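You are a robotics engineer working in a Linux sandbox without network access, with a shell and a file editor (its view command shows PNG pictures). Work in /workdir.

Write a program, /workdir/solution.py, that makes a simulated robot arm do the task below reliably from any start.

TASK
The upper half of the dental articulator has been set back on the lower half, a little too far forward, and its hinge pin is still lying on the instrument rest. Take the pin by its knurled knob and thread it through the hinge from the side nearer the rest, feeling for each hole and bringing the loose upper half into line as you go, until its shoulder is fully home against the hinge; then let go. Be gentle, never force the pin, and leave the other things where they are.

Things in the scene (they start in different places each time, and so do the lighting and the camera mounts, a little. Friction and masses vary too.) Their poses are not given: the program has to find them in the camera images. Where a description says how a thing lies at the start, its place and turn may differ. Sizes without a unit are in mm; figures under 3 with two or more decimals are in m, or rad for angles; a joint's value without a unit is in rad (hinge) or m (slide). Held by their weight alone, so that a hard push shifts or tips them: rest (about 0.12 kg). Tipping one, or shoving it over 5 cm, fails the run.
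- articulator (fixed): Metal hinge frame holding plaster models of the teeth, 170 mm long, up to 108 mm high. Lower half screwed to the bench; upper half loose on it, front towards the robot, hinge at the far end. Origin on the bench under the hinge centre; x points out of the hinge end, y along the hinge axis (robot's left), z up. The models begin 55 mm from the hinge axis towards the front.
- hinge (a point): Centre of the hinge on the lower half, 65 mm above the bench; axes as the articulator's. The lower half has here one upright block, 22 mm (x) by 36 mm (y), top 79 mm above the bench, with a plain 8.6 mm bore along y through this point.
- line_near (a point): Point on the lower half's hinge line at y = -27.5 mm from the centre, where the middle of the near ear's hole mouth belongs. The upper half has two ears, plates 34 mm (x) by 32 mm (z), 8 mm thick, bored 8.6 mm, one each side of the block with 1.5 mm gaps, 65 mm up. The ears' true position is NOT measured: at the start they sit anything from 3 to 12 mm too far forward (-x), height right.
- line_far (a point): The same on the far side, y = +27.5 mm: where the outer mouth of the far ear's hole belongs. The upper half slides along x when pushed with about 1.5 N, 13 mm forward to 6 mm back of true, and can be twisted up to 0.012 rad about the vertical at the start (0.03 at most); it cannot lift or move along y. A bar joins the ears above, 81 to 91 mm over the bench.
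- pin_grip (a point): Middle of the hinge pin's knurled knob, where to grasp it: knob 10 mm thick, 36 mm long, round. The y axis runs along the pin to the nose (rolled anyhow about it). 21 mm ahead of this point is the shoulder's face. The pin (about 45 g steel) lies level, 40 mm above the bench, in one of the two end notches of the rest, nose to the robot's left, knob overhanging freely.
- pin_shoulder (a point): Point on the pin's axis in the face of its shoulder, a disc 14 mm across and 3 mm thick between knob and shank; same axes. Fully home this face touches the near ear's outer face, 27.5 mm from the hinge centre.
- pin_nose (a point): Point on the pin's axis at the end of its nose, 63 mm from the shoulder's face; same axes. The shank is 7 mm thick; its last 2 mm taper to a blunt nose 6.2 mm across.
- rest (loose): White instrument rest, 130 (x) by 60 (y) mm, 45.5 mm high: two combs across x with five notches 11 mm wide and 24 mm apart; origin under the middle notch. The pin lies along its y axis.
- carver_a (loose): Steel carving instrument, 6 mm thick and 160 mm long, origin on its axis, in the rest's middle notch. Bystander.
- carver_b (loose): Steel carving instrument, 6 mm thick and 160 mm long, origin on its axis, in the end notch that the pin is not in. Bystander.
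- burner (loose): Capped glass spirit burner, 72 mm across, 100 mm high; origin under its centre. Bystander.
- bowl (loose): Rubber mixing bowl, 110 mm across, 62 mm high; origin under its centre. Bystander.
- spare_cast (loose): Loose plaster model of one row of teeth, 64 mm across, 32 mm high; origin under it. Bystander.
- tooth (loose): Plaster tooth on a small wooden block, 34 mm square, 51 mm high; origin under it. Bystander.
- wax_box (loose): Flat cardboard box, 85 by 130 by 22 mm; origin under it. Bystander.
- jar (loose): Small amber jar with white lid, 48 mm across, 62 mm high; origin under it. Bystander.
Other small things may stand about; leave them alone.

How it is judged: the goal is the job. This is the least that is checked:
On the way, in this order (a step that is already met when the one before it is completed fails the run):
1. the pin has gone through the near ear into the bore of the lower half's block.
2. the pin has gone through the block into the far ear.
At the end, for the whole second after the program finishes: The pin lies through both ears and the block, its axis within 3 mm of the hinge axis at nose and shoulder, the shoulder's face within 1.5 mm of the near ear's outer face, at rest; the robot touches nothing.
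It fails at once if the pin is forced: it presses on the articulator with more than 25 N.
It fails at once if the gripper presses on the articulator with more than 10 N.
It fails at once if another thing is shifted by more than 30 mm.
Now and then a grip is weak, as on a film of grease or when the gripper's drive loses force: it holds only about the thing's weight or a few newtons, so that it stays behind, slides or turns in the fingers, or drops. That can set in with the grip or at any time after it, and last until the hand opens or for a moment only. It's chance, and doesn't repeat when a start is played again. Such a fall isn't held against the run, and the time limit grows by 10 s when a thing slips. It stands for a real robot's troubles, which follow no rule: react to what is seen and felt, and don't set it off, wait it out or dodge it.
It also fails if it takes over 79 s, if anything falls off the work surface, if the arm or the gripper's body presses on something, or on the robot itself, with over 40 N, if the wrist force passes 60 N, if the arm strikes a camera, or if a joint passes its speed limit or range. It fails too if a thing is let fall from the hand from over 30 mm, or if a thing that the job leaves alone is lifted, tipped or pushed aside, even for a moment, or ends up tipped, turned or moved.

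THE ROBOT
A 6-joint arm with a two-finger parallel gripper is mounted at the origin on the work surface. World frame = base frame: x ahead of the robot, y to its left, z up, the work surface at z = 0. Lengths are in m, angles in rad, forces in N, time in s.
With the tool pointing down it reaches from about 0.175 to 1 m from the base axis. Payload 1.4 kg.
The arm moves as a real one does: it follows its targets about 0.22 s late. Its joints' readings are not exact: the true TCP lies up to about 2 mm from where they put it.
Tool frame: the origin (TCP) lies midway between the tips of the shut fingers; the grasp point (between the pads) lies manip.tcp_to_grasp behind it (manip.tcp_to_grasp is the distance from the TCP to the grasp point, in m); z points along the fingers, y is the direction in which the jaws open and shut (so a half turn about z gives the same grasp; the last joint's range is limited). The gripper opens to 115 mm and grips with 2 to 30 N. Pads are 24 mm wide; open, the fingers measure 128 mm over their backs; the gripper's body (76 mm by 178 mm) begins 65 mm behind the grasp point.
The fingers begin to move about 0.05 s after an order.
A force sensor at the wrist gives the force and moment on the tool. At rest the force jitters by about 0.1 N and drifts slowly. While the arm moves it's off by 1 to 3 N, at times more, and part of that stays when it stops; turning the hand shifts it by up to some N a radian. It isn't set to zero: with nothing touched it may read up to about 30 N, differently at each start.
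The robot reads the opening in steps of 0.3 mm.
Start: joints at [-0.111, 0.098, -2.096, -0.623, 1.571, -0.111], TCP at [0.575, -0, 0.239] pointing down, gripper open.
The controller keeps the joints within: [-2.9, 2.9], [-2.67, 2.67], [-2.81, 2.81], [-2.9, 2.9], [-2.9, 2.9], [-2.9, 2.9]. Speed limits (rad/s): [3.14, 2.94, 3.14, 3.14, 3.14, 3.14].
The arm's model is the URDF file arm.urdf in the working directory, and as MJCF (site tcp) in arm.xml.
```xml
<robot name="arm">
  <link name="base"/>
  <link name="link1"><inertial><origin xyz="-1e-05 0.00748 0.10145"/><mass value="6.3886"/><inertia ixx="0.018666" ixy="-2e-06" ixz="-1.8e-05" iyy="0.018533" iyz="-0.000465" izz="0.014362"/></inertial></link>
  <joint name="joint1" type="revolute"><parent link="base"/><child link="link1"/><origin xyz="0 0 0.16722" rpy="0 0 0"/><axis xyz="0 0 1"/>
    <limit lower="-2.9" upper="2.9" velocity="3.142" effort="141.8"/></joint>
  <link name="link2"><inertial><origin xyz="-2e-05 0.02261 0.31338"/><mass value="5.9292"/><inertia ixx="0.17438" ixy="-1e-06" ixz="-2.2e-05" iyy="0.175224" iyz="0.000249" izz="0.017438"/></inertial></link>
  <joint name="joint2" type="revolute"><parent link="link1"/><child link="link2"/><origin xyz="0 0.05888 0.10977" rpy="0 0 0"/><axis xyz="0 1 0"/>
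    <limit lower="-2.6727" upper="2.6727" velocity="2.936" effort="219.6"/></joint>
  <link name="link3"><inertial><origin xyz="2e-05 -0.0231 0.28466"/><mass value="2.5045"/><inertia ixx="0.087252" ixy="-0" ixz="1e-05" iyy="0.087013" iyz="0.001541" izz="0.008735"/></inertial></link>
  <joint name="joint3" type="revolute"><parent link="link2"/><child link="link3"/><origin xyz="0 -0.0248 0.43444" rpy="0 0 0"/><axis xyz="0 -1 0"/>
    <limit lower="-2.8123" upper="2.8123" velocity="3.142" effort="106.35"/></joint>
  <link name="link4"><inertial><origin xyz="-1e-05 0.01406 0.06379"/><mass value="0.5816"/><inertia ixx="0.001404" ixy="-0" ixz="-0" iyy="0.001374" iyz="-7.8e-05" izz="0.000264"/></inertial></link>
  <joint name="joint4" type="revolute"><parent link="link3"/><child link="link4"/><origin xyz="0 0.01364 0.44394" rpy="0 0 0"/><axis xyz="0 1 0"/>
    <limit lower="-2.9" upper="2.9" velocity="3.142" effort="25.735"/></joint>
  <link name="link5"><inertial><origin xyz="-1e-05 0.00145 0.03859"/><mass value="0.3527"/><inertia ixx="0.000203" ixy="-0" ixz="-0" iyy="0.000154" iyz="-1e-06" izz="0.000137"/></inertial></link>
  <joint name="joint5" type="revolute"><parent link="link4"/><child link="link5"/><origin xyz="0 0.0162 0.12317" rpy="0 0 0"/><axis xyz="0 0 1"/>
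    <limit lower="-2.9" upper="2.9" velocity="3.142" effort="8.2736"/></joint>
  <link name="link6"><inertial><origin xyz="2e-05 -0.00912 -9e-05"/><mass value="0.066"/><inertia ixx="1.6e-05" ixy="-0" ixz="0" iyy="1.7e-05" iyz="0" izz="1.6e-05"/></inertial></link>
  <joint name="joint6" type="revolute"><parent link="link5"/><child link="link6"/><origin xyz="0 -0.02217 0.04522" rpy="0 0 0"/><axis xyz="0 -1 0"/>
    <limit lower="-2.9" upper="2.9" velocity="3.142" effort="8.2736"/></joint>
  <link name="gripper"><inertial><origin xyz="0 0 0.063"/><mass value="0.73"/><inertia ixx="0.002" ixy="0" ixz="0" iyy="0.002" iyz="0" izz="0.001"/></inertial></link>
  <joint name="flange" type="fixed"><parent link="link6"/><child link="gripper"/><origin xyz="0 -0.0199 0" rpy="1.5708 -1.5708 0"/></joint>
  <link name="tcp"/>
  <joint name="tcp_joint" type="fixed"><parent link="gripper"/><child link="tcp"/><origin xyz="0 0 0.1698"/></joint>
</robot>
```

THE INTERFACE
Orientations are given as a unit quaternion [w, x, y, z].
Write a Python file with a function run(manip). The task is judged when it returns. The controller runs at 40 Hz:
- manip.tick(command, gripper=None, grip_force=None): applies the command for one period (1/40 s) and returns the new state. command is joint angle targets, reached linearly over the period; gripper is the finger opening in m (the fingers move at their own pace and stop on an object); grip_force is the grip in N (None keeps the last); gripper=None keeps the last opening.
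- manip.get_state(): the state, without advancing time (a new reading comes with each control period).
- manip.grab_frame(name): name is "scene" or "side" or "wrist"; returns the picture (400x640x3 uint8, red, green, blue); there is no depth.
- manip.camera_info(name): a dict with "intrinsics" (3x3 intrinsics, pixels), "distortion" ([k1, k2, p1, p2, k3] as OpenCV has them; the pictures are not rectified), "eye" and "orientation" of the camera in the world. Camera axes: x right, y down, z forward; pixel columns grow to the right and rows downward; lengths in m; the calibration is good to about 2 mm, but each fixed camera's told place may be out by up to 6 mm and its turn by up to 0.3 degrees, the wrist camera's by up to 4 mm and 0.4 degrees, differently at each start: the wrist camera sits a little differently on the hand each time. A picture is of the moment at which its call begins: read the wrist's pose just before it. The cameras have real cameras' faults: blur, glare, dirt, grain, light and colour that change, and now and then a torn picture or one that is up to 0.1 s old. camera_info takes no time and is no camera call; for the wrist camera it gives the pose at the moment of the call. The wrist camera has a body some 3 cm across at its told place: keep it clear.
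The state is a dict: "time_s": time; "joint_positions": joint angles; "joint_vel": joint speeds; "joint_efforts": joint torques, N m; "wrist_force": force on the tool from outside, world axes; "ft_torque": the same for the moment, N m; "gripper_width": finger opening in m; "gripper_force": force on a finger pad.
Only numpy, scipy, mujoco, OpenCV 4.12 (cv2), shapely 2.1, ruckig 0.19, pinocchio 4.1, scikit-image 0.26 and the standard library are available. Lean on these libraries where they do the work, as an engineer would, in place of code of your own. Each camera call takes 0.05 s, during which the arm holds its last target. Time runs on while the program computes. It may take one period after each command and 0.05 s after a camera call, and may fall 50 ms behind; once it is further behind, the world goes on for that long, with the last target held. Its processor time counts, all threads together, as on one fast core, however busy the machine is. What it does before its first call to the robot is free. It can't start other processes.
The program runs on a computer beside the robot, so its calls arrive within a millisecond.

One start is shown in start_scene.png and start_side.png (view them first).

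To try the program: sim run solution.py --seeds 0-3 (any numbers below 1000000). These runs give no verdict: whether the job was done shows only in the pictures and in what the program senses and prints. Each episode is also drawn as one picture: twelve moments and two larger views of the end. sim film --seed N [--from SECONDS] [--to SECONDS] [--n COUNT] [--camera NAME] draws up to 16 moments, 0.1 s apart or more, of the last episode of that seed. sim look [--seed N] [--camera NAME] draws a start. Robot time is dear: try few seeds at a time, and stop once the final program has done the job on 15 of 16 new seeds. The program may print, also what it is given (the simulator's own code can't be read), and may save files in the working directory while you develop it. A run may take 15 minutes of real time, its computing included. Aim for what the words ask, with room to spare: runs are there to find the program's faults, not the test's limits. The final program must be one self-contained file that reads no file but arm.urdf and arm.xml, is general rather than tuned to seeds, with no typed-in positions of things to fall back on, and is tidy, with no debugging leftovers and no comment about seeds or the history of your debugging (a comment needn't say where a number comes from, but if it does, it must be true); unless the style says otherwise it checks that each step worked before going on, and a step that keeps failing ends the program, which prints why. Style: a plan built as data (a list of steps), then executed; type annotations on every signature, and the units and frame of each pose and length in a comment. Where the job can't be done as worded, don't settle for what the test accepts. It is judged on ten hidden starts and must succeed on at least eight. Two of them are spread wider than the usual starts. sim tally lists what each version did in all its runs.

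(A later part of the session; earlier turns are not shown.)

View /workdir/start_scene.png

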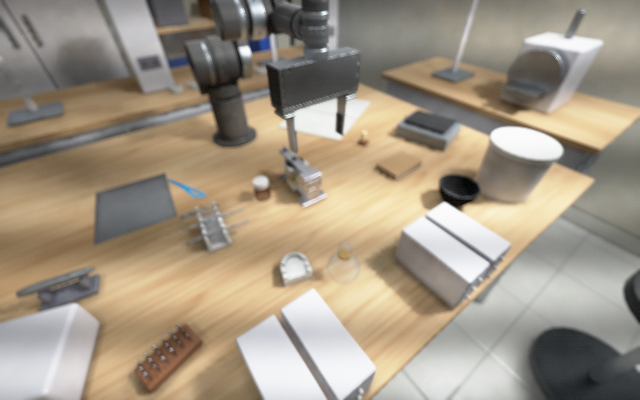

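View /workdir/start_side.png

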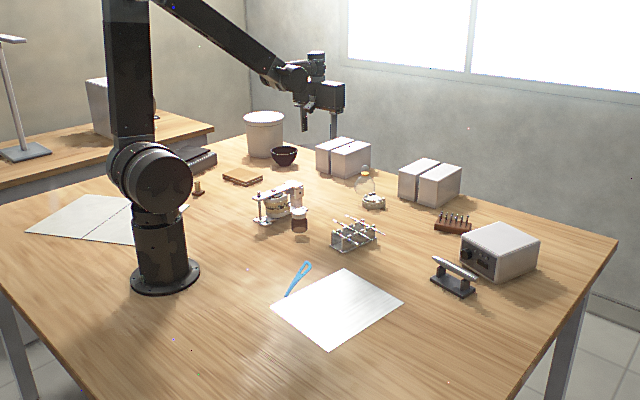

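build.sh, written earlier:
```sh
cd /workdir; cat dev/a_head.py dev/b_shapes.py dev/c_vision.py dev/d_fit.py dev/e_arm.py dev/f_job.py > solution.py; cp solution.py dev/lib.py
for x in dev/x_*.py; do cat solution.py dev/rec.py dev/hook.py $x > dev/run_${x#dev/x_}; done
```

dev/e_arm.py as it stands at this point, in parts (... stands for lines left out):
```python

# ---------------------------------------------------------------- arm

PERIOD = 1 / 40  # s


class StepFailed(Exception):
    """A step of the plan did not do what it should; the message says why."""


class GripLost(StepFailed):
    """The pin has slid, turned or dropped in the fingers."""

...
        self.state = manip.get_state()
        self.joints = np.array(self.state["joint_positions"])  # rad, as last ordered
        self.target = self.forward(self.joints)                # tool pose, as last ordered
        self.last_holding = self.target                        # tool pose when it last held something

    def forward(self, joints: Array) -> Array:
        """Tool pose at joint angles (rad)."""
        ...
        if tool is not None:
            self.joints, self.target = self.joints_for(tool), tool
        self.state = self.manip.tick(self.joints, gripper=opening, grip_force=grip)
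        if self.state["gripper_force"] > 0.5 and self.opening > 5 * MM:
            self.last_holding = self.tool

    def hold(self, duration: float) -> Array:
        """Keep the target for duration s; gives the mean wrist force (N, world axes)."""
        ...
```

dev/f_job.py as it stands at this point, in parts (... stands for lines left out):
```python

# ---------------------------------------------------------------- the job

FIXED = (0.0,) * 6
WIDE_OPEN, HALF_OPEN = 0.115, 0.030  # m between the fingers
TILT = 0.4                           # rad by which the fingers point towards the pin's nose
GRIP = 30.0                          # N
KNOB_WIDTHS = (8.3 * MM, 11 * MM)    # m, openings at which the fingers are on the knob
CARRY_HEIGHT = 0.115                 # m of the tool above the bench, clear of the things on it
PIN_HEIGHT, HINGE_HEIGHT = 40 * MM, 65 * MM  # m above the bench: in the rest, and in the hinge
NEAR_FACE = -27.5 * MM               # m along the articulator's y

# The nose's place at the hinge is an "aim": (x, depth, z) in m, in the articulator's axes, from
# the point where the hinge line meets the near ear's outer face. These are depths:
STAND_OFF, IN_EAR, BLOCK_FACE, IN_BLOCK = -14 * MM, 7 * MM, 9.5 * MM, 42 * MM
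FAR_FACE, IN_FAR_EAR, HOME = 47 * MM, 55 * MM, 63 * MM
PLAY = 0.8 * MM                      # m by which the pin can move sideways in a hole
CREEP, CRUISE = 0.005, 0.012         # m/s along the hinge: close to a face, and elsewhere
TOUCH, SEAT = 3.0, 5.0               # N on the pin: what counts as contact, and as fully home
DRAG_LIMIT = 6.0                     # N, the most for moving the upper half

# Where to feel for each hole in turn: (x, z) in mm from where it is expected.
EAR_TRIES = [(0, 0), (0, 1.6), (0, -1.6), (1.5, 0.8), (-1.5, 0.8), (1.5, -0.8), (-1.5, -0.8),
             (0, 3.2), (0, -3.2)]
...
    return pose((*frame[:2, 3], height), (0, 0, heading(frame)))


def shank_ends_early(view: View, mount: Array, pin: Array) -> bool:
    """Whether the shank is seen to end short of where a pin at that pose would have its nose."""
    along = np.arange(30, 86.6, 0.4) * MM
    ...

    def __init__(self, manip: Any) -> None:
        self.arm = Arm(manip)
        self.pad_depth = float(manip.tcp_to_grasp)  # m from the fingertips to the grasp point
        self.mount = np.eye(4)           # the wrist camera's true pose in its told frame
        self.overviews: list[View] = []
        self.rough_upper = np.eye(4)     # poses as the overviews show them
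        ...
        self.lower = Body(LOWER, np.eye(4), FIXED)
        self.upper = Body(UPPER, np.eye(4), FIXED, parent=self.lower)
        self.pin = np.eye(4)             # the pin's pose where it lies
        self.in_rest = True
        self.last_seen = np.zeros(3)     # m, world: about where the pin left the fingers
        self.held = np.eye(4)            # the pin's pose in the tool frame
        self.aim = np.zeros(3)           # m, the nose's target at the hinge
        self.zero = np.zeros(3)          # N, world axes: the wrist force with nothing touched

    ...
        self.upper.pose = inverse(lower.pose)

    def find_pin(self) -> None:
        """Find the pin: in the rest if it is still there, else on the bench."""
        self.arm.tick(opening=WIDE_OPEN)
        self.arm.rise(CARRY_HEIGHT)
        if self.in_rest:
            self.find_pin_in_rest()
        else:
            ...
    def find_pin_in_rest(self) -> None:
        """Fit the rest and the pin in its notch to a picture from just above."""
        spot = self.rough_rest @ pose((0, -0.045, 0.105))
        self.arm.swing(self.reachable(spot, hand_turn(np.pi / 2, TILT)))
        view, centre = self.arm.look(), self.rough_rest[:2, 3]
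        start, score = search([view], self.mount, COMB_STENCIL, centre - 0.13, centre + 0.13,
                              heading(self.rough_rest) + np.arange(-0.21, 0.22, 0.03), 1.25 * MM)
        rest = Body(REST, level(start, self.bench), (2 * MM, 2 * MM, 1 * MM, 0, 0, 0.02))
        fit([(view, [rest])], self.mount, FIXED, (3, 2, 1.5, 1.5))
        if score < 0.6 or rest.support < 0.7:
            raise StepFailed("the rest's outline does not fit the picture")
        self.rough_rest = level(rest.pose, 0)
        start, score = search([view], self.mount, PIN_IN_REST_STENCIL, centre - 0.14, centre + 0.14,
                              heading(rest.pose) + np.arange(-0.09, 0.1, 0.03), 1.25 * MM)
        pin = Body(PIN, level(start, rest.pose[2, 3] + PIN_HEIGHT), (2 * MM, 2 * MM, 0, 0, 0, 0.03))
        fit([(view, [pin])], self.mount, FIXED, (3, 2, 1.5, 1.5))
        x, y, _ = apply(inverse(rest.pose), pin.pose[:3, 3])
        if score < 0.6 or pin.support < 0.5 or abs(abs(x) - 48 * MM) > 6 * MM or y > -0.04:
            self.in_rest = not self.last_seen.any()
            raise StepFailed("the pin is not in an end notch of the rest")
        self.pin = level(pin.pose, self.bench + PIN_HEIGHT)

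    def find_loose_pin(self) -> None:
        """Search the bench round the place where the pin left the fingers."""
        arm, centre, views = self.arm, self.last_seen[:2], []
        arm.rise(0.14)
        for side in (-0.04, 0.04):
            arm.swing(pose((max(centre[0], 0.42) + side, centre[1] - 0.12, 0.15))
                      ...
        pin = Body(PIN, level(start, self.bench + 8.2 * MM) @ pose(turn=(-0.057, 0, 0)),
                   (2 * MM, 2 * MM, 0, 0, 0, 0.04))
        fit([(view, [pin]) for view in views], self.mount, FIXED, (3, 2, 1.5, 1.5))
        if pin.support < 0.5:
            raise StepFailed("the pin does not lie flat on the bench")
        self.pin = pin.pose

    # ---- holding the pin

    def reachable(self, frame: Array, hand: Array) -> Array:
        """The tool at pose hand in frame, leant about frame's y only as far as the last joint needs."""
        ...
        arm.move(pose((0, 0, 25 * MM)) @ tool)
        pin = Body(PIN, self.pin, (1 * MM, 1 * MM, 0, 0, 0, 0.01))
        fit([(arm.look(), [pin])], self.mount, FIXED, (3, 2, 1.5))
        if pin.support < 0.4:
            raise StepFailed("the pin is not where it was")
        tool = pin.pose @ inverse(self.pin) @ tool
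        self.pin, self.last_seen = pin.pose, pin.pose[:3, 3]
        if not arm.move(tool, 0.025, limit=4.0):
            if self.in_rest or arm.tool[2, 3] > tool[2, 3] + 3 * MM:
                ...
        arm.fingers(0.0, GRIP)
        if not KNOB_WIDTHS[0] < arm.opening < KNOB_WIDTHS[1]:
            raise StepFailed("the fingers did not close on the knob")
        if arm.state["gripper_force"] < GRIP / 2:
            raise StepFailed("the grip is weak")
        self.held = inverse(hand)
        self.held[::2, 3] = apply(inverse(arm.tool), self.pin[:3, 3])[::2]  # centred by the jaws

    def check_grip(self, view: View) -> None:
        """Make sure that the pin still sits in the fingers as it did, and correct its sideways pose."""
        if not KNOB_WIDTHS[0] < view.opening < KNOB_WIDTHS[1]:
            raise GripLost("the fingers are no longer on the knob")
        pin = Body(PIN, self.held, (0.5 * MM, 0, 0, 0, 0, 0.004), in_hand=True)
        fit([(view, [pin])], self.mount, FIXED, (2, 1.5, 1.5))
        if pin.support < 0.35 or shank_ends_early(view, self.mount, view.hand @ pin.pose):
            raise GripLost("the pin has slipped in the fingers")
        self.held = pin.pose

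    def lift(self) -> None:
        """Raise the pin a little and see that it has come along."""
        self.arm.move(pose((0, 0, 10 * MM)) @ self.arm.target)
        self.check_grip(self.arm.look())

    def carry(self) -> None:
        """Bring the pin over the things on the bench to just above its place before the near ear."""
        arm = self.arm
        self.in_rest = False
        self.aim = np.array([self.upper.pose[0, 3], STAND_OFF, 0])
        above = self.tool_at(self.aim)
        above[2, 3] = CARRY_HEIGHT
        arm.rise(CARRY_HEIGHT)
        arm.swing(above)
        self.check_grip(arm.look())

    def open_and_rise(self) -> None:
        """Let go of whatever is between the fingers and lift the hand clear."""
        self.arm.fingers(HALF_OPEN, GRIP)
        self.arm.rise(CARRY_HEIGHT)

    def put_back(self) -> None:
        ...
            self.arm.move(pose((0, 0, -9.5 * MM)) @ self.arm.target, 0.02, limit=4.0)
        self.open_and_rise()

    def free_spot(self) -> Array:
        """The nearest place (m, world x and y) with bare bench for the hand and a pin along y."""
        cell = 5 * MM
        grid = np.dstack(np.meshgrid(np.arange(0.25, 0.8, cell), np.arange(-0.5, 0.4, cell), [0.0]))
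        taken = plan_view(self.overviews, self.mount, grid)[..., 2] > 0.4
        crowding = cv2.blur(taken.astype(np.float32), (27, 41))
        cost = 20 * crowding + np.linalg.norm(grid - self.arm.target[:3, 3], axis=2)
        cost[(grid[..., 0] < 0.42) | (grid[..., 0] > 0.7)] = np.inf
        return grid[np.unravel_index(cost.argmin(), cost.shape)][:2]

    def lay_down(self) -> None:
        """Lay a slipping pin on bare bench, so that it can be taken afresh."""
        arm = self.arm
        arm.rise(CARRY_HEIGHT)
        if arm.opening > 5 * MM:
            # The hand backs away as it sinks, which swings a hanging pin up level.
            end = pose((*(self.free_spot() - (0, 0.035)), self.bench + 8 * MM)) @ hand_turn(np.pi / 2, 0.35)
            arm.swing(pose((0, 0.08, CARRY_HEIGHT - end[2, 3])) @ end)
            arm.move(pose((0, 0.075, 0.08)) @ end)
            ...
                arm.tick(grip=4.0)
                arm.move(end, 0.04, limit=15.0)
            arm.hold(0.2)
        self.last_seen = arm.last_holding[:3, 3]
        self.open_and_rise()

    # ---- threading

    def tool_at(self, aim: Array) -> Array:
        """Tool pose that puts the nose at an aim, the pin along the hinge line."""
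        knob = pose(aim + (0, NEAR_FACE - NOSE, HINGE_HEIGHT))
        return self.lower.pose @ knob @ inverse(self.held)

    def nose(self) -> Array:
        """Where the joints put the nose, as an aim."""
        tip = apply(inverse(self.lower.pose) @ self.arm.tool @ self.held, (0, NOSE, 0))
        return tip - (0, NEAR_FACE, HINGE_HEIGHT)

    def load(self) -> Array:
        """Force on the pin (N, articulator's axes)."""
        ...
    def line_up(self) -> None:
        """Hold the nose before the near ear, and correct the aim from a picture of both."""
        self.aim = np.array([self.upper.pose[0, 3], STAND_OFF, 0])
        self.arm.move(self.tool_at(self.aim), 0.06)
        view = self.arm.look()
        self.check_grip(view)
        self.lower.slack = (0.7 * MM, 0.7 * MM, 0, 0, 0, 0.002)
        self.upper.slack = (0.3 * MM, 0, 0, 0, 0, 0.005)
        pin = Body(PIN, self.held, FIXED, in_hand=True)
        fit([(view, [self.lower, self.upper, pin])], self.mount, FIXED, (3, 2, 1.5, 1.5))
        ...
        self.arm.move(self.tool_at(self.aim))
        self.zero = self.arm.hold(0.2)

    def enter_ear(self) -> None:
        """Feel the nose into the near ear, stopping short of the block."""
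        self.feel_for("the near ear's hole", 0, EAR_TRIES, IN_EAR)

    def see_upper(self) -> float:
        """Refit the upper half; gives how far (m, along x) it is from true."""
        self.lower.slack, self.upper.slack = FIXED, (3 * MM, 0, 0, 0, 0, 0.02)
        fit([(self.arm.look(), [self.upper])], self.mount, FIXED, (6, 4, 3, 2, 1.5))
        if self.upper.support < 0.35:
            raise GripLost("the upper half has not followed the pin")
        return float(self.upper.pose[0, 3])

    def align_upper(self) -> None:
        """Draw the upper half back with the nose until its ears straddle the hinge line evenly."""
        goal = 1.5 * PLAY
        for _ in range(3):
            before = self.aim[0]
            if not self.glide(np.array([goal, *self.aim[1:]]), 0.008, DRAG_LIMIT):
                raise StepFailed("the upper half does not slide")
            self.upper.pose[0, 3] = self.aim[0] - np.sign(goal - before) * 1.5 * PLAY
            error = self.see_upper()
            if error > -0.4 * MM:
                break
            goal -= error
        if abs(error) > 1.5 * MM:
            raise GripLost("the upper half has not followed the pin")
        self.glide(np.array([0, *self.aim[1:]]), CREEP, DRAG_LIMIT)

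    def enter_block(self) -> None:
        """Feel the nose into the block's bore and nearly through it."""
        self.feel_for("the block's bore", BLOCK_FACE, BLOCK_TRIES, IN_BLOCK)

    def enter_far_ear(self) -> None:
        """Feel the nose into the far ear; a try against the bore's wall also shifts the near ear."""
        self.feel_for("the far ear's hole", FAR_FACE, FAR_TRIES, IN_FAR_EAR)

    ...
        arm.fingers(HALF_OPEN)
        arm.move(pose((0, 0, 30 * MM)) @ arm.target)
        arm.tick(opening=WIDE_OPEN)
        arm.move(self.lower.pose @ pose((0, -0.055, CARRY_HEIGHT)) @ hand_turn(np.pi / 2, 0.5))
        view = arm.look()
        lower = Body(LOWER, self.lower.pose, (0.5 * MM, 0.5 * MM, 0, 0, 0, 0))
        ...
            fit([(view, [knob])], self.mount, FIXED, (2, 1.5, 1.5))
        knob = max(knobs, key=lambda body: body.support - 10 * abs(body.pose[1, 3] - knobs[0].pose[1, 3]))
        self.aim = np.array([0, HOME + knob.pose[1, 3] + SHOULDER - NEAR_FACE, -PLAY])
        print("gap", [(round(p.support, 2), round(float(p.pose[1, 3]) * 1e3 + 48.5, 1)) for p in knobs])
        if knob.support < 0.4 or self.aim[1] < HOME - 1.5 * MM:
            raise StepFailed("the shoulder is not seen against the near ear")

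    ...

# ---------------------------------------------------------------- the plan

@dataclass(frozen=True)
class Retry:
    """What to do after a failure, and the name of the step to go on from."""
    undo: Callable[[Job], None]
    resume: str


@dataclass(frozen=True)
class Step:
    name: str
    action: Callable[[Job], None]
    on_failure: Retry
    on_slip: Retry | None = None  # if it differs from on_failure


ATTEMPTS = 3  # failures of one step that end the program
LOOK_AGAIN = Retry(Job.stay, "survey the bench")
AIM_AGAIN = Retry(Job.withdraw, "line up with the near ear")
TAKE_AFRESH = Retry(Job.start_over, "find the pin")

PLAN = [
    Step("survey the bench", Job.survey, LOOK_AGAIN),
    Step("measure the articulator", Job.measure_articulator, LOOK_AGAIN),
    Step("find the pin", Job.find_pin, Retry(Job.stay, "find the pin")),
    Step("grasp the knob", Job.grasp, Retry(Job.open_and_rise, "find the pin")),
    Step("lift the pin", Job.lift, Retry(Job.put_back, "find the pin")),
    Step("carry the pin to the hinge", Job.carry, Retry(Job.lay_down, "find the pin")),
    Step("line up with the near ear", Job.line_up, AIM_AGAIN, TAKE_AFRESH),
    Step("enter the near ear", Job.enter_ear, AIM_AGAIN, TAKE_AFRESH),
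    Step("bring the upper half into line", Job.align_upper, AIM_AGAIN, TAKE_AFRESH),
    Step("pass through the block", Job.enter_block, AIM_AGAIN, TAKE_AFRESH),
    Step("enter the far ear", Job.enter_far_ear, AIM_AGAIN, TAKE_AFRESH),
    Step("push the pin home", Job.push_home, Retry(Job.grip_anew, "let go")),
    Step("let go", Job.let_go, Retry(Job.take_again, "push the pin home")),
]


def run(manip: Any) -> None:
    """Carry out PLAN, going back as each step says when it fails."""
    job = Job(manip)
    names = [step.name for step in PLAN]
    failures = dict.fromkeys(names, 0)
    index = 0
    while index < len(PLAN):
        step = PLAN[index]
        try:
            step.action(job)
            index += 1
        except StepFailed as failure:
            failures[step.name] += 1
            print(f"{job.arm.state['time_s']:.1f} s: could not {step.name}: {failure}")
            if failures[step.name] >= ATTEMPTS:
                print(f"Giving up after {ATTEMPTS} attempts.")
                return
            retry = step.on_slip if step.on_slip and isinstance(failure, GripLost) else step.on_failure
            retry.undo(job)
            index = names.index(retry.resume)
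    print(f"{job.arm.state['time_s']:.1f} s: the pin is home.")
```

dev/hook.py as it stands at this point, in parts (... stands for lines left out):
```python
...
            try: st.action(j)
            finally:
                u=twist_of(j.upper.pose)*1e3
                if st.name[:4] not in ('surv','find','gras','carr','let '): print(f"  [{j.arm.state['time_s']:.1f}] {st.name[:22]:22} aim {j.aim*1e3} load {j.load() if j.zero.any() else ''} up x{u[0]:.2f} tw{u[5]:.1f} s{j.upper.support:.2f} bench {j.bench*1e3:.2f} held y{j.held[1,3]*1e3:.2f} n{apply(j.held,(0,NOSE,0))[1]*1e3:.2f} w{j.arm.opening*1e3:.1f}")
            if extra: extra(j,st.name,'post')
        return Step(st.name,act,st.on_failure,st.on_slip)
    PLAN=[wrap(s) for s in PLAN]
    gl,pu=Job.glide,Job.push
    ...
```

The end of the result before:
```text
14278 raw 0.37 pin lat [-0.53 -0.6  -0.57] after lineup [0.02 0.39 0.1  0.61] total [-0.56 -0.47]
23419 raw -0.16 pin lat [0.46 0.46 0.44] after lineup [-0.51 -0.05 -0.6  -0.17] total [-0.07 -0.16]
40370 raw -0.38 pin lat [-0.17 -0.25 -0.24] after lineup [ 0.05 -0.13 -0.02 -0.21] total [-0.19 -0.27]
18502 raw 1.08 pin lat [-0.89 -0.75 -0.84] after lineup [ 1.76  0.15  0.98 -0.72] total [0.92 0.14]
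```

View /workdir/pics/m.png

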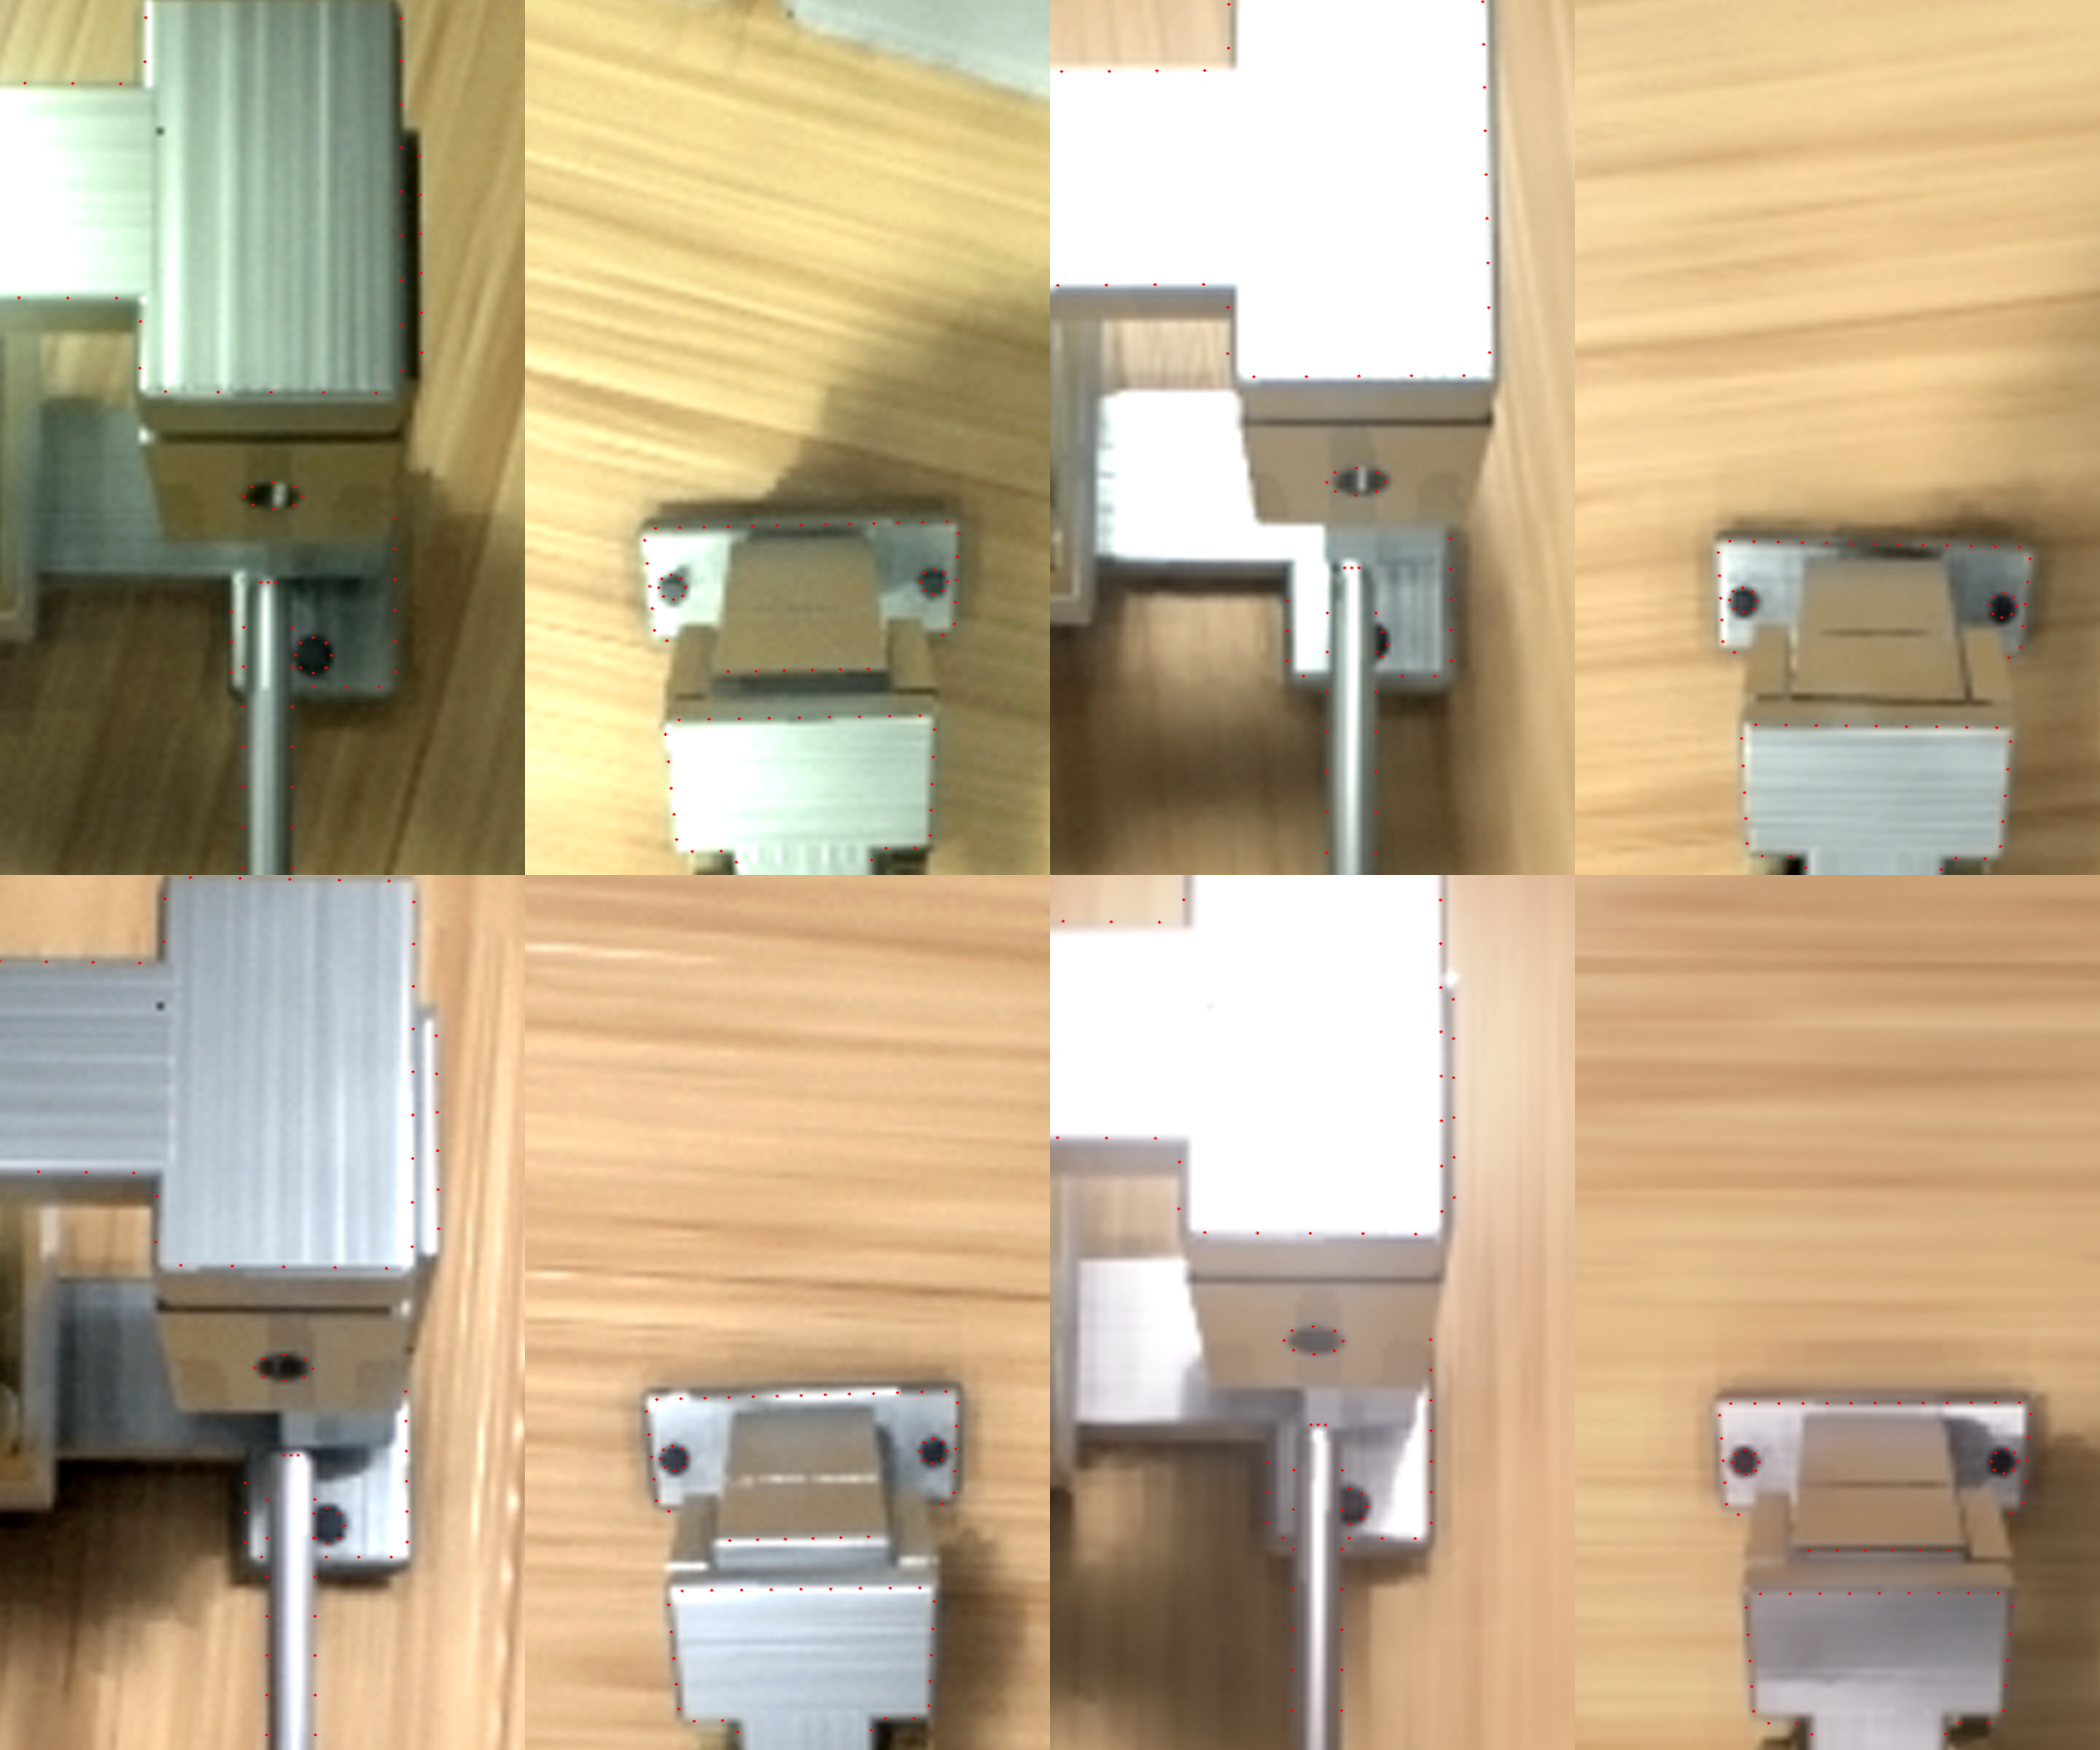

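```bash
cd /workdir; python - <<'E'
s=open('dev/e_arm.py').read()
a=s.index('class GripLost'); b=s.index('def eased'); s=s[:a]+s[b:]
s=s.replace('''        if self.state["gripper_force"] > 0.5 and self.opening > 5 * MM:
            self.last_holding = self.tool
''','''        if KNOB_WIDTHS[0] < self.opening < KNOB_WIDTHS[1]:
            self.last_on_knob = self.tool[:3, 3]
''').replace('''        self.last_holding = self.target                        # tool pose when it last held something
''','''        self.last_on_knob = self.target[:3, 3]                 # m, world: where it last held the pin
''').replace('''PERIOD = 1 / 40  # s
''','''PERIOD = 1 / 40                    # s
KNOB_WIDTHS = (8.3 * MM, 11 * MM)  # m, finger openings at which the knob is held
''')
open('dev/e_arm.py','w').write(s)

s=open('dev/f_job.py').read()
def between(s,a,b,new):
    i=s.index(a); k=s.index(b,i); return s[:i]+new+s[k:]
s=between(s,'FIXED = ','# Where to feel','''FIXED = (0.0,) * 6
WIDE_OPEN, HALF_OPEN = 0.115, 0.030  # m between the fingers
GRIP = 30.0                          # N
TILT = 0.33                          # rad by which the fingers point towards the pin's nose
CARRY_HEIGHT = 0.14                  # m of the tool above the bench, clear of the things on it
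PIN_HEIGHT, HINGE_HEIGHT = 40 * MM, 65 * MM  # m above the bench: in the rest, and in the hinge
NEAR_FACE = -27.5 * MM               # m along the articulator's y

# The nose's place at the hinge is an "aim": (x, depth, z) in m, in the articulator's axes, from
# the point where the hinge line meets the near ear's outer face. These are depths:
STAND_OFF, IN_EAR, BLOCK_FACE, IN_BLOCK = -12 * MM, 6.5 * MM, 9.5 * MM, 42 * MM
FAR_FACE, IN_FAR_EAR, HOME = 47 * MM, 55 * MM, 63 * MM
PLAY = 0.8 * MM                      # m by which the pin can move sideways in a hole
CREEP, CRUISE = 0.005, 0.012         # m/s along the hinge: close to a face, and elsewhere
TOUCH, SEAT = 3.0, 5.0               # N on the pin: what counts as contact, and as fully home
DRAG_LIMIT = 6.0                     # N, the most for moving the upper half

''')
s=between(s,'def shank_ends_early','class Job','''def nose_is_off(view: View, mount: Array, pin: Array) -> bool:
    """Whether the grey shank, seen against the bench, fails to end where a pin at that pose would."""
    along = np.arange(28, 96, 0.25) * MM  # m along the pin
    strip = np.array([[(x * MM, y, 2.5 * MM) for y in along] for x in (-1.5, 0, 1.5)])
    at = view.pixels(apply(inverse(view.camera @ mount) @ pin, strip))
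    grey = sample(view.layers, at)[..., 2].mean(0)
    shank, beyond = np.percentile(grey[along < NOSE], 90), np.median(grey[along > NOSE + 5 * MM])
    if shank - beyond < 0.25:  # all bench, or else a grey background that tells nothing
        return bool(shank < 0.55)
    end = along[grey > (shank + beyond) / 2].max()
    return bool(end < NOSE - 2.3 * MM)


''')
s=s.replace('''        self.pad_depth = float(manip.tcp_to_grasp)  # m from the fingertips to the grasp point
''','''        # m from the fingertips to the pin's axis: short, so that they pass over low things
        self.pad_depth = float(manip.tcp_to_grasp) - 3 * MM
''').replace('''        self.in_rest = True
        self.last_seen = np.zeros(3)     # m, world: about where the pin left the fingers
''','''        self.in_rest = True
        self.left_at: Array | None = None  # m, world x and y: where the pin last left the fingers
        self.missed_ear = False
''')
s=s.replace('''        """Find the pin: in the rest if it is still there, else on the bench."""
        self.arm.tick(opening=WIDE_OPEN)
        self.arm.rise(CARRY_HEIGHT)
''','''        """Find the pin, in the rest or on the bench."""
        self.arm.tick(opening=WIDE_OPEN)
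''')
s=s.replace('''        self.arm.swing(self.reachable(spot''','''        self.arm.rise(spot[2, 3])
        self.arm.swing(self.reachable(spot''')
s=s.replace("heading(rest.pose) + np.arange(-0.09, 0.1, 0.03), 1.25 * MM)","[heading(rest.pose)], 1.25 * MM)")
s=s.replace("PIN_HEIGHT), (2 * MM, 2 * MM, 0, 0, 0, 0.03))","PIN_HEIGHT), (1 * MM, 2 * MM, 0, 0, 0, 0.015))")
s=s.replace('''        if score < 0.6 or pin.support < 0.5 or abs(abs(x) - 48 * MM) > 6 * MM or y > -0.04:
            self.in_rest = not self.last_seen.any()
''','''        if score < 0.55 or pin.support < 0.35 or abs(abs(x) - 48 * MM) > 4 * MM or y > -42 * MM:
''')
s=s.replace("score < 0.6 or rest.support < 0.7","score < 0.55 or rest.support < 0.55")
s=s.replace('''self.arm, self.last_seen[:2], []
        arm.rise(0.14)''','''self.arm, self.left_at, []
        arm.rise(CARRY_HEIGHT)''').replace("        if pin.support < 0.5:\n            raise StepFailed(\"the pin does not lie","        if pin.support < 0.35:\n            raise StepFailed(\"the pin does not lie")
s=s.replace('''    # ---- holding the pin
''','''    def look_elsewhere(self) -> None:
        """A pin that has been in the fingers may be in the rest or on the bench: try the other."""
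        if self.left_at is not None:
            self.in_rest = not self.in_rest

    # ---- holding the pin
''')
s=s.replace('''        if pin.support < 0.4:
            raise StepFailed("the pin is not where''','''        if pin.support < 0.3:
            raise StepFailed("the pin is not where''')
s=s.replace("self.pin, self.last_seen = pin.pose, pin.pose[:3, 3]","self.pin, self.left_at = pin.pose, pin.pose[:2, 3]")
s=s.replace('''        if arm.state["gripper_force"] < GRIP / 2:
            raise StepFailed("the grip is weak")
''','')
s=between(s,'    def check_grip','    def lift','''    def check_grip(self, view: View) -> None:
        """Make sure that the pin is held firmly and as it was, and correct its sideways pose."""
        if not KNOB_WIDTHS[0] < view.opening < KNOB_WIDTHS[1]:
            raise StepFailed("the fingers are no longer on the knob")
        if self.arm.state["gripper_force"] < GRIP / 3:
            raise StepFailed("the grip is weak")
        pin = Body(PIN, self.held, (0.5 * MM, 0, 0, 0, 0, 0.003), in_hand=True)
        fit([(view, [pin])], self.mount, FIXED, (2, 1.5, 1.5))
        if nose_is_off(view, self.mount, view.hand @ pin.pose):
            raise StepFailed("the pin has slipped in the fingers")
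        self.held = pin.pose

''')
s=between(s,'    def carry','    def open_and_rise','''    def carry(self) -> None:
        """Bring the pin above the hinge's near side, to where the bench shows behind its nose."""
        above = self.tool_at(np.array([26 * MM, STAND_OFF, 0]))
        above[2, 3] = CARRY_HEIGHT
        self.arm.rise(CARRY_HEIGHT)
        self.arm.swing(above)
        self.check_grip(self.arm.look())

''')
s=s.replace('''        """Let go of whatever is between the fingers and lift the hand clear."""
        self.arm.fingers(HALF_OPEN, GRIP)
        self.arm.rise(CARRY_HEIGHT)''','''        """Let go of whatever is between the fingers and lift the hand clear."""
        self.arm.fingers(HALF_OPEN, GRIP)
        self.arm.rise(0.1)''')
s=between(s,'    def free_spot','    def lay_down','''    def free_spot(self) -> Array:
        """A place close by (m, world x and y) with bare bench for a pin along y and for the hand."""
        cell = 5 * MM
        grid = np.dstack(np.meshgrid(np.arange(0.25, 0.85, cell), np.arange(-0.5, 0.4, cell), [0.0]))
        taken = (plan_view(self.overviews, self.mount, grid)[..., 2] > 0.4).astype(np.float32)
        cost = (30 * cv2.blur(taken, (21, 35)) + 5 * cv2.blur(taken, (51, 45))
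                + np.linalg.norm(grid - self.arm.target[:3, 3], axis=2))
        cost[(grid[..., 0] < 0.4) | (grid[..., 0] > 0.7)] = np.inf  # well in reach and in view
        return grid[np.unravel_index(cost.argmin(), cost.shape)][:2]

''')
s=s.replace("        self.last_seen = arm.last_holding[:3, 3]\n","        self.left_at, self.in_rest = arm.last_on_knob[:2], False\n")
s=s.replace("@ hand_turn(np.pi / 2, 0.35)","@ hand_turn(np.pi / 2, TILT)")
s=between(s,'    def tool_at','    def nose(','''    def tool_at(self, aim: Array) -> Array:
        """Tool pose that puts the nose at an aim.

        When the nose is forward of the hinge line the knob stays close to it, so that the fingers
        need no more room than they will at the end."""
        slant = np.arcsin(max(-2.5 * MM - aim[0], 0) / NOSE)
        nose = pose(aim + (0, NEAR_FACE, HINGE_HEIGHT), (0, 0, slant))
        return self.lower.pose @ nose @ pose((0, -NOSE, 0)) @ inverse(self.held)

''')
s=s.replace("self.arm.move(self.tool_at(self.aim), 0.06)","self.arm.move(self.tool_at(self.aim), 0.08)")
s=s.replace("(0.7 * MM, 0.7 * MM, 0, 0, 0, 0.002)","(0.4 * MM, 0.7 * MM, 0, 0, 0, 0.002)").replace("self.upper.slack = (0.3 * MM, 0, 0, 0, 0, 0.005)","self.upper.slack = (1 * MM, 0, 0, 0, 0, 0.005)")
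s=between(s,'    def enter_ear','    def enter_block','''    def enter_ear(self) -> None:
        """Feel the nose into the near ear, stopping short of the block.

        A miss is most likely due to a slip, so the first one has the grip checked before any search."""
        tries = EAR_TRIES if self.missed_ear else EAR_TRIES[:1]
        self.missed_ear = True
        self.feel_for("the near ear's hole", 0, tries, IN_EAR)

    def see_upper(self, expected: float) -> float:
        """Refit the upper half, which is still in its place or at x = expected; gives its x (m)."""
        view, guesses = self.arm.look(), []
        for x in (expected, self.upper.pose[0, 3]):
            guess = Body(UPPER, self.upper.pose.copy(), (2 * MM, 0, 0, 0, 0, 0.02), parent=self.lower)
            guess.pose[0, 3] = x
            fit([(view, [guess])], self.mount, FIXED, (4, 3, 2, 1.5))
            guesses.append(guess)
        self.upper = max(guesses, key=lambda body: body.support)
        return float(self.upper.pose[0, 3])

    def align_upper(self) -> None:
        """Draw the upper half back with the nose until its ears straddle the hinge line evenly."""
        goal = 1.25 * PLAY
        for _ in range(3):
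            if not self.glide(np.array([goal, *self.aim[1:]]), 0.008, DRAG_LIMIT):
                raise StepFailed("the upper half does not slide")
            error = self.see_upper(0.0)
            if error < -2.5 * MM:
                raise StepFailed("the upper half has not followed the pin")
            if error > -0.45 * MM:
                break
            goal = min(goal - error, 3 * MM)
        self.glide(np.array([0, *self.aim[1:]]), CREEP, DRAG_LIMIT)

''')
s=s.replace('''        print("gap", [(round(p.support, 2), round(float(p.pose[1, 3]) * 1e3 + 48.5, 1)) for p in knobs])
''','''        print("gap", [(round(p.support, 2), round(float(p.pose[1, 3]) * 1e3 + 48.5, 1)) for p in knobs])
''')
s=s.replace("pose((0, -0.055, CARRY_HEIGHT)) @ hand_turn(np.pi / 2, 0.5)","pose((0, -0.055, 0.115)) @ hand_turn(np.pi / 2, 0.5)")
s=s[:s.index('@dataclass(frozen=True)\nclass Step')]+'''@dataclass(frozen=True)
class Step:
    """An action that raises StepFailed unless it worked, and what to do after each failure in turn."""
    name: str
    action: Callable[[Job], None]
    retries: Sequence[Retry]


SURVEY_AGAIN = Retry(Job.stay, "survey the bench")
LOOK_AGAIN = Retry(Job.stay, "find the pin")
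LOOK_ELSEWHERE = Retry(Job.look_elsewhere, "find the pin")
OPEN_AGAIN = Retry(Job.open_and_rise, "find the pin")
PUT_BACK = Retry(Job.put_back, "find the pin")
LAY_DOWN = Retry(Job.lay_down, "find the pin")
AIM_AGAIN = Retry(Job.withdraw, "carry the pin to the hinge")
TAKE_AFRESH = Retry(Job.start_over, "find the pin")
GRIP_ANEW = Retry(Job.grip_anew, "push the pin home")
LEAVE_TO_SIGHT = Retry(Job.stay, "let go")
PUSH_AGAIN = Retry(Job.take_again, "push the pin home")
THREAD_AGAIN = [AIM_AGAIN, TAKE_AFRESH, AIM_AGAIN]

PLAN = [
    Step("survey the bench", Job.survey, [SURVEY_AGAIN] * 2),
    Step("measure the articulator", Job.measure_articulator, [SURVEY_AGAIN] * 2),
    Step("find the pin", Job.find_pin, [LOOK_ELSEWHERE, LOOK_ELSEWHERE, LOOK_AGAIN]),
    Step("grasp the knob", Job.grasp, [OPEN_AGAIN] * 3),
    Step("lift the pin", Job.lift, [PUT_BACK] * 3),
    Step("carry the pin to the hinge", Job.carry, [LAY_DOWN] * 2),
    Step("line up with the near ear", Job.line_up, THREAD_AGAIN),
    Step("enter the near ear", Job.enter_ear, THREAD_AGAIN),
    Step("bring the upper half into line", Job.align_upper, THREAD_AGAIN),
    Step("pass through the block", Job.enter_block, THREAD_AGAIN),
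    Step("enter the far ear", Job.enter_far_ear, THREAD_AGAIN),
    Step("push the pin home", Job.push_home, [GRIP_ANEW, LEAVE_TO_SIGHT, LEAVE_TO_SIGHT]),
    Step("let go", Job.let_go, [PUSH_AGAIN] * 2),
]


def run(manip: Any) -> None:
    """Carry out PLAN, going back as each step says when it fails."""
    job = Job(manip)
    names = [step.name for step in PLAN]
    retries = [iter(step.retries) for step in PLAN]
    index = 0
    while index < len(PLAN):
        try:
            PLAN[index].action(job)
            index += 1
        except StepFailed as failure:
            print(f"{job.arm.state['time_s']:.1f} s: could not {names[index]}: {failure}")
            retry = next(retries[index], None)
            if retry is None:
                print("Giving up: this step keeps failing.")
                return
            try:
                retry.undo(job)
            except StepFailed as second:
                print(f"Giving up: no way back, {second}.")
                return
            index = names.index(retry.resume)
    print(f"{job.arm.state['time_s']:.1f} s: the pin is home.")
'''
open('dev/f_job.py','w').write(s)
s=open('dev/hook.py').read()
s=s.replace("st.on_failure,st.on_slip","st.retries")
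s=s.replace("    gl,pu=","""    global nose_is_off
    nio=nose_is_off
    def nose_is_off(view,mount,pin):
        along = np.arange(28, 96, 0.25) * MM
        strip = np.array([[(x * MM, y, 2.5 * MM) for y in along] for x in (-1.5, 0, 1.5)])
        g=sample(view.layers,view.pixels(apply(inverse(view.camera @ mount) @ pin, strip)))[...,2].mean(0)
        a,b=np.percentile(g[along < NOSE], 90), np.median(g[along > NOSE + 5 * MM])
        print(f'     nose: shank {a:.2f} beyond {b:.2f} end {along[g>=(a+b)/2].max()*1e3:.1f}'); return nio(view,mount,pin)
    gl,pu=""")
s=s.replace("('surv','find','gras','carr','let ')","('surv','find','gras','carr','let ','lift','pass')")
open('dev/hook.py','w').write(s)
E
bash dev/build.sh; sim run dev/run_walls.py --seeds 11,16,2,35
```

```text
seed 11: ran (46.21 s, 1.18 s of it while the program computed)
  peaks (forces smoothed over 0.04 s; joint_speed as a share of its limit): {'wrist_N': 6.93, 'joint_speed': 0.64}
  printed:
      [6.8] measure the articulato aim [0. 0. 0.] load  up x-10.04 tw0.2 s0.00 bench 0.13 held y0.00 n84.00 w115.0
    12.8 s: could not lift the pin: the grip is weak
         nose: shank 1.00 beyond 0.00 end 83.5
         nose: shank 0.97 beyond 0.00 end 84.2
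         nose: shank 1.00 beyond 0.52 end 88.8
      [25.0] line up with the near  aim [ -9.83 -12.     0.  ] load [ 0.14  0.16 -0.1 ] up x-9.81 tw-0.6 s0.74 bench 0.13 held y-1.05 n-1.06 w9.1
      [27.4] enter the near ear     aim [-9.83  6.5   0.  ] load [-1.02 -0.24  0.21] up x-9.81 tw-0.6 s0.74 bench 0.13 held y-1.05 n-1.06 w9.1
      [29.7] bring the upper half i aim [0.  6.5 0. ] load [-0.35 -0.09  0.13] up x-0.41 tw2.3 s0.97 bench 0.13 held y-1.05 n-1.06 w9.1
      [35.4] enter the far ear      aim [ 0. 55.  0.] load [-0.39 -0.08 -0.28] up x-0.41 tw2.3 s0.97 bench 0.13 held y-1.05 n-1.06 w9.1
      WALLS z,x (centre,width) [(0.12, 2.04), (-0.91, 2.57)]
         stop at [-0.01 63.12  0.  ] load [-1.56 -6.01  1.24]
      [42.9] push the pin home      aim [-0.01 63.12  0.  ] load [-1.65 -5.23  1.2 ] up x-0.41 tw2.3 s0.97 bench 0.13 held y-1.05 n-1.06 w9.1
    gap [(0.94, -0.1), (0.65, -3.0), (0.59, -6.0), (0.53, -9.0)]
    44.9 s: the pin is home.
    saved data/w_71961.pkl
seed 16: ran (41.52 s, 1.07 s of it while the program computed)
  peaks (forces smoothed over 0.04 s; joint_speed as a share of its limit): {'wrist_N': 6.12, 'joint_speed': 0.63}
  printed:
      [7.1] measure the articulato aim [0. 0. 0.] load  up x-9.01 tw-4.0 s0.00 bench 0.04 held y0.00 n84.00 w115.0
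         nose: shank 1.00 beyond 0.13 end 83.0
         nose: shank 0.98 beyond 0.00 end 83.5
         nose: shank 0.98 beyond 0.46 end 88.5
      [19.3] line up with the near  aim [ -8.84 -12.     0.  ] load [-0.01  0.13  0.16] up x-8.76 tw-2.9 s0.87 bench 0.04 held y-0.25 n-0.30 w9.1
      [21.7] enter the near ear     aim [-8.84  6.5   0.  ] load [0.07 0.17 0.07] up x-8.76 tw-2.9 s0.87 bench 0.04 held y-0.25 n-0.30 w9.1
      [24.4] bring the upper half i aim [0.  6.5 0. ] load [0.13 0.08 0.08] up x0.06 tw-3.6 s0.81 bench 0.04 held y-0.25 n-0.30 w9.1
      [30.1] enter the far ear      aim [ 0. 55.  0.] load [-0.22 -0.25 -0.06] up x0.06 tw-3.6 s0.81 bench 0.04 held y-0.25 n-0.30 w9.1
      WALLS z,x (centre,width) [(0.23, 2.21), (-0.14, 2.55)]
         stop at [ 0.  63.6  0. ] load [-0.43 -5.67  0.43]
      [38.2] push the pin home      aim [ 0.  63.6  0. ] load [-0.38 -6.1   0.22] up x0.06 tw-3.6 s0.81 bench 0.04 held y-0.25 n-0.30 w9.1
    gap [(1.0, 1.1), (0.71, -3.0), (0.65, -6.0), (0.65, -9.0)]
    40.2 s: the pin is home.
    saved data/w_53170.pkl
seed 2: ran (39.33 s, 1.07 s of it while the program computed)
  peaks (forces smoothed over 0.04 s; joint_speed as a share of its limit): {'wrist_N': 6.56, 'joint_speed': 0.64}
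  printed:
      [6.9] measure the articulato aim [0. 0. 0.] load  up x-7.74 tw2.8 s0.00 bench 0.43 held y0.00 n84.00 w115.0
         nose: shank 1.00 beyond 0.32 end 83.8
         nose: shank 1.00 beyond 0.57 end 84.0
         nose: shank 1.00 beyond 1.00 end 94.8
      [17.4] line up with the near  aim [ -7.13 -12.     0.  ] load [-0.08  0.09  0.08] up x-7.16 tw1.1 s0.87 bench 0.43 held y-0.22 n-0.26 w9.1
      [19.7] enter the near ear     aim [-7.13  6.5   0.  ] load [-0.07 -0.39  0.14] up x-7.16 tw1.1 s0.87 bench 0.43 held y-0.22 n-0.26 w9.1
      [22.4] bring the upper half i aim [0.  6.5 0. ] load [ 0.15 -0.23  0.32] up x0.16 tw-1.1 s0.90 bench 0.43 held y-0.22 n-0.26 w9.1
      [28.1] enter the far ear      aim [ 0. 55.  0.] load [ 0.02 -0.16  0.02] up x0.16 tw-1.1 s0.90 bench 0.43 held y-0.22 n-0.26 w9.1
      WALLS z,x (centre,width) [(-0.02, 2.12), (0.07, 2.51)]
         stop at [ 0.   63.14  0.  ] load [-0.67 -6.19  0.57]
      [36.0] push the pin home      aim [ 0.   63.14  0.  ] load [-0.33 -5.42  0.5 ] up x0.16 tw-1.1 s0.90 bench 0.43 held y-0.22 n-0.26 w9.1
    gap [(1.0, -0.4), (0.71, -3.0), (0.59, -6.0), (0.59, -9.0)]
    38.0 s: the pin is home.
    saved data/w_3735.pkl
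seed 35: ran (40.81 s, 1.08 s of it while the program computed)
  peaks (forces smoothed over 0.04 s; joint_speed as a share of its limit): {'wrist_N': 6.7, 'joint_speed': 0.63}
  printed:
      [7.2] measure the articulato aim [0. 0. 0.] load  up x-10.34 tw0.3 s0.00 bench -1.16 held y0.00 n84.00 w115.0
         nose: shank 0.99 beyond 0.00 end 83.0
         nose: shank 0.87 beyond 0.00 end 83.8
         nose: shank 0.87 beyond 0.54 end 88.5
      [18.5] line up with the near  aim [-10.87 -12.     0.  ] load [-0.15 -0.3  -0.06] up x-10.84 tw-1.1 s0.99 bench -1.16 held y-0.90 n-0.85 w9.1
      [20.8] enter the near ear     aim [-10.87   6.5    0.  ] load [-0.03  0.21 -0.12] up x-10.84 tw-1.1 s0.99 bench -1.16 held y-0.90 n-0.85 w9.1
      [24.0] bring the upper half i aim [0.  6.5 0. ] load [-0.59 -0.14  0.03] up x-0.01 tw0.3 s0.94 bench -1.16 held y-0.90 n-0.85 w9.1
      [29.7] enter the far ear      aim [ 0. 55. -0.] load [-0.26 -0.15  0.04] up x-0.01 tw0.3 s0.94 bench -1.16 held y-0.90 n-0.85 w9.1
      WALLS z,x (centre,width) [(0.22, 2.23), (-0.23, 2.49)]
         stop at [-0.   63.18  0.01] load [ 0.23 -5.99 -1.68]
      [37.7] push the pin home      aim [-0.   63.18  0.01] load [-0.18 -5.91 -1.45] up x-0.01 tw0.3 s0.94 bench -1.16 held y-0.90 n-0.85 w9.1
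    gap [(0.82, -0.0), (0.65, -3.0), (0.59, -6.0), (0.59, -9.0)]
    39.5 s: the pin is home.
    saved data/w_54720.pkl
seed 2 drawn, picture: /workdir/pics/film_18_2.png
seed 11 drawn, picture: /workdir/pics/film_18_11.png
seed 16 drawn, picture: /workdir/pics/film_18_16.png
seed 35 drawn, picture: /workdir/pics/film_18_35.png
4 run
```

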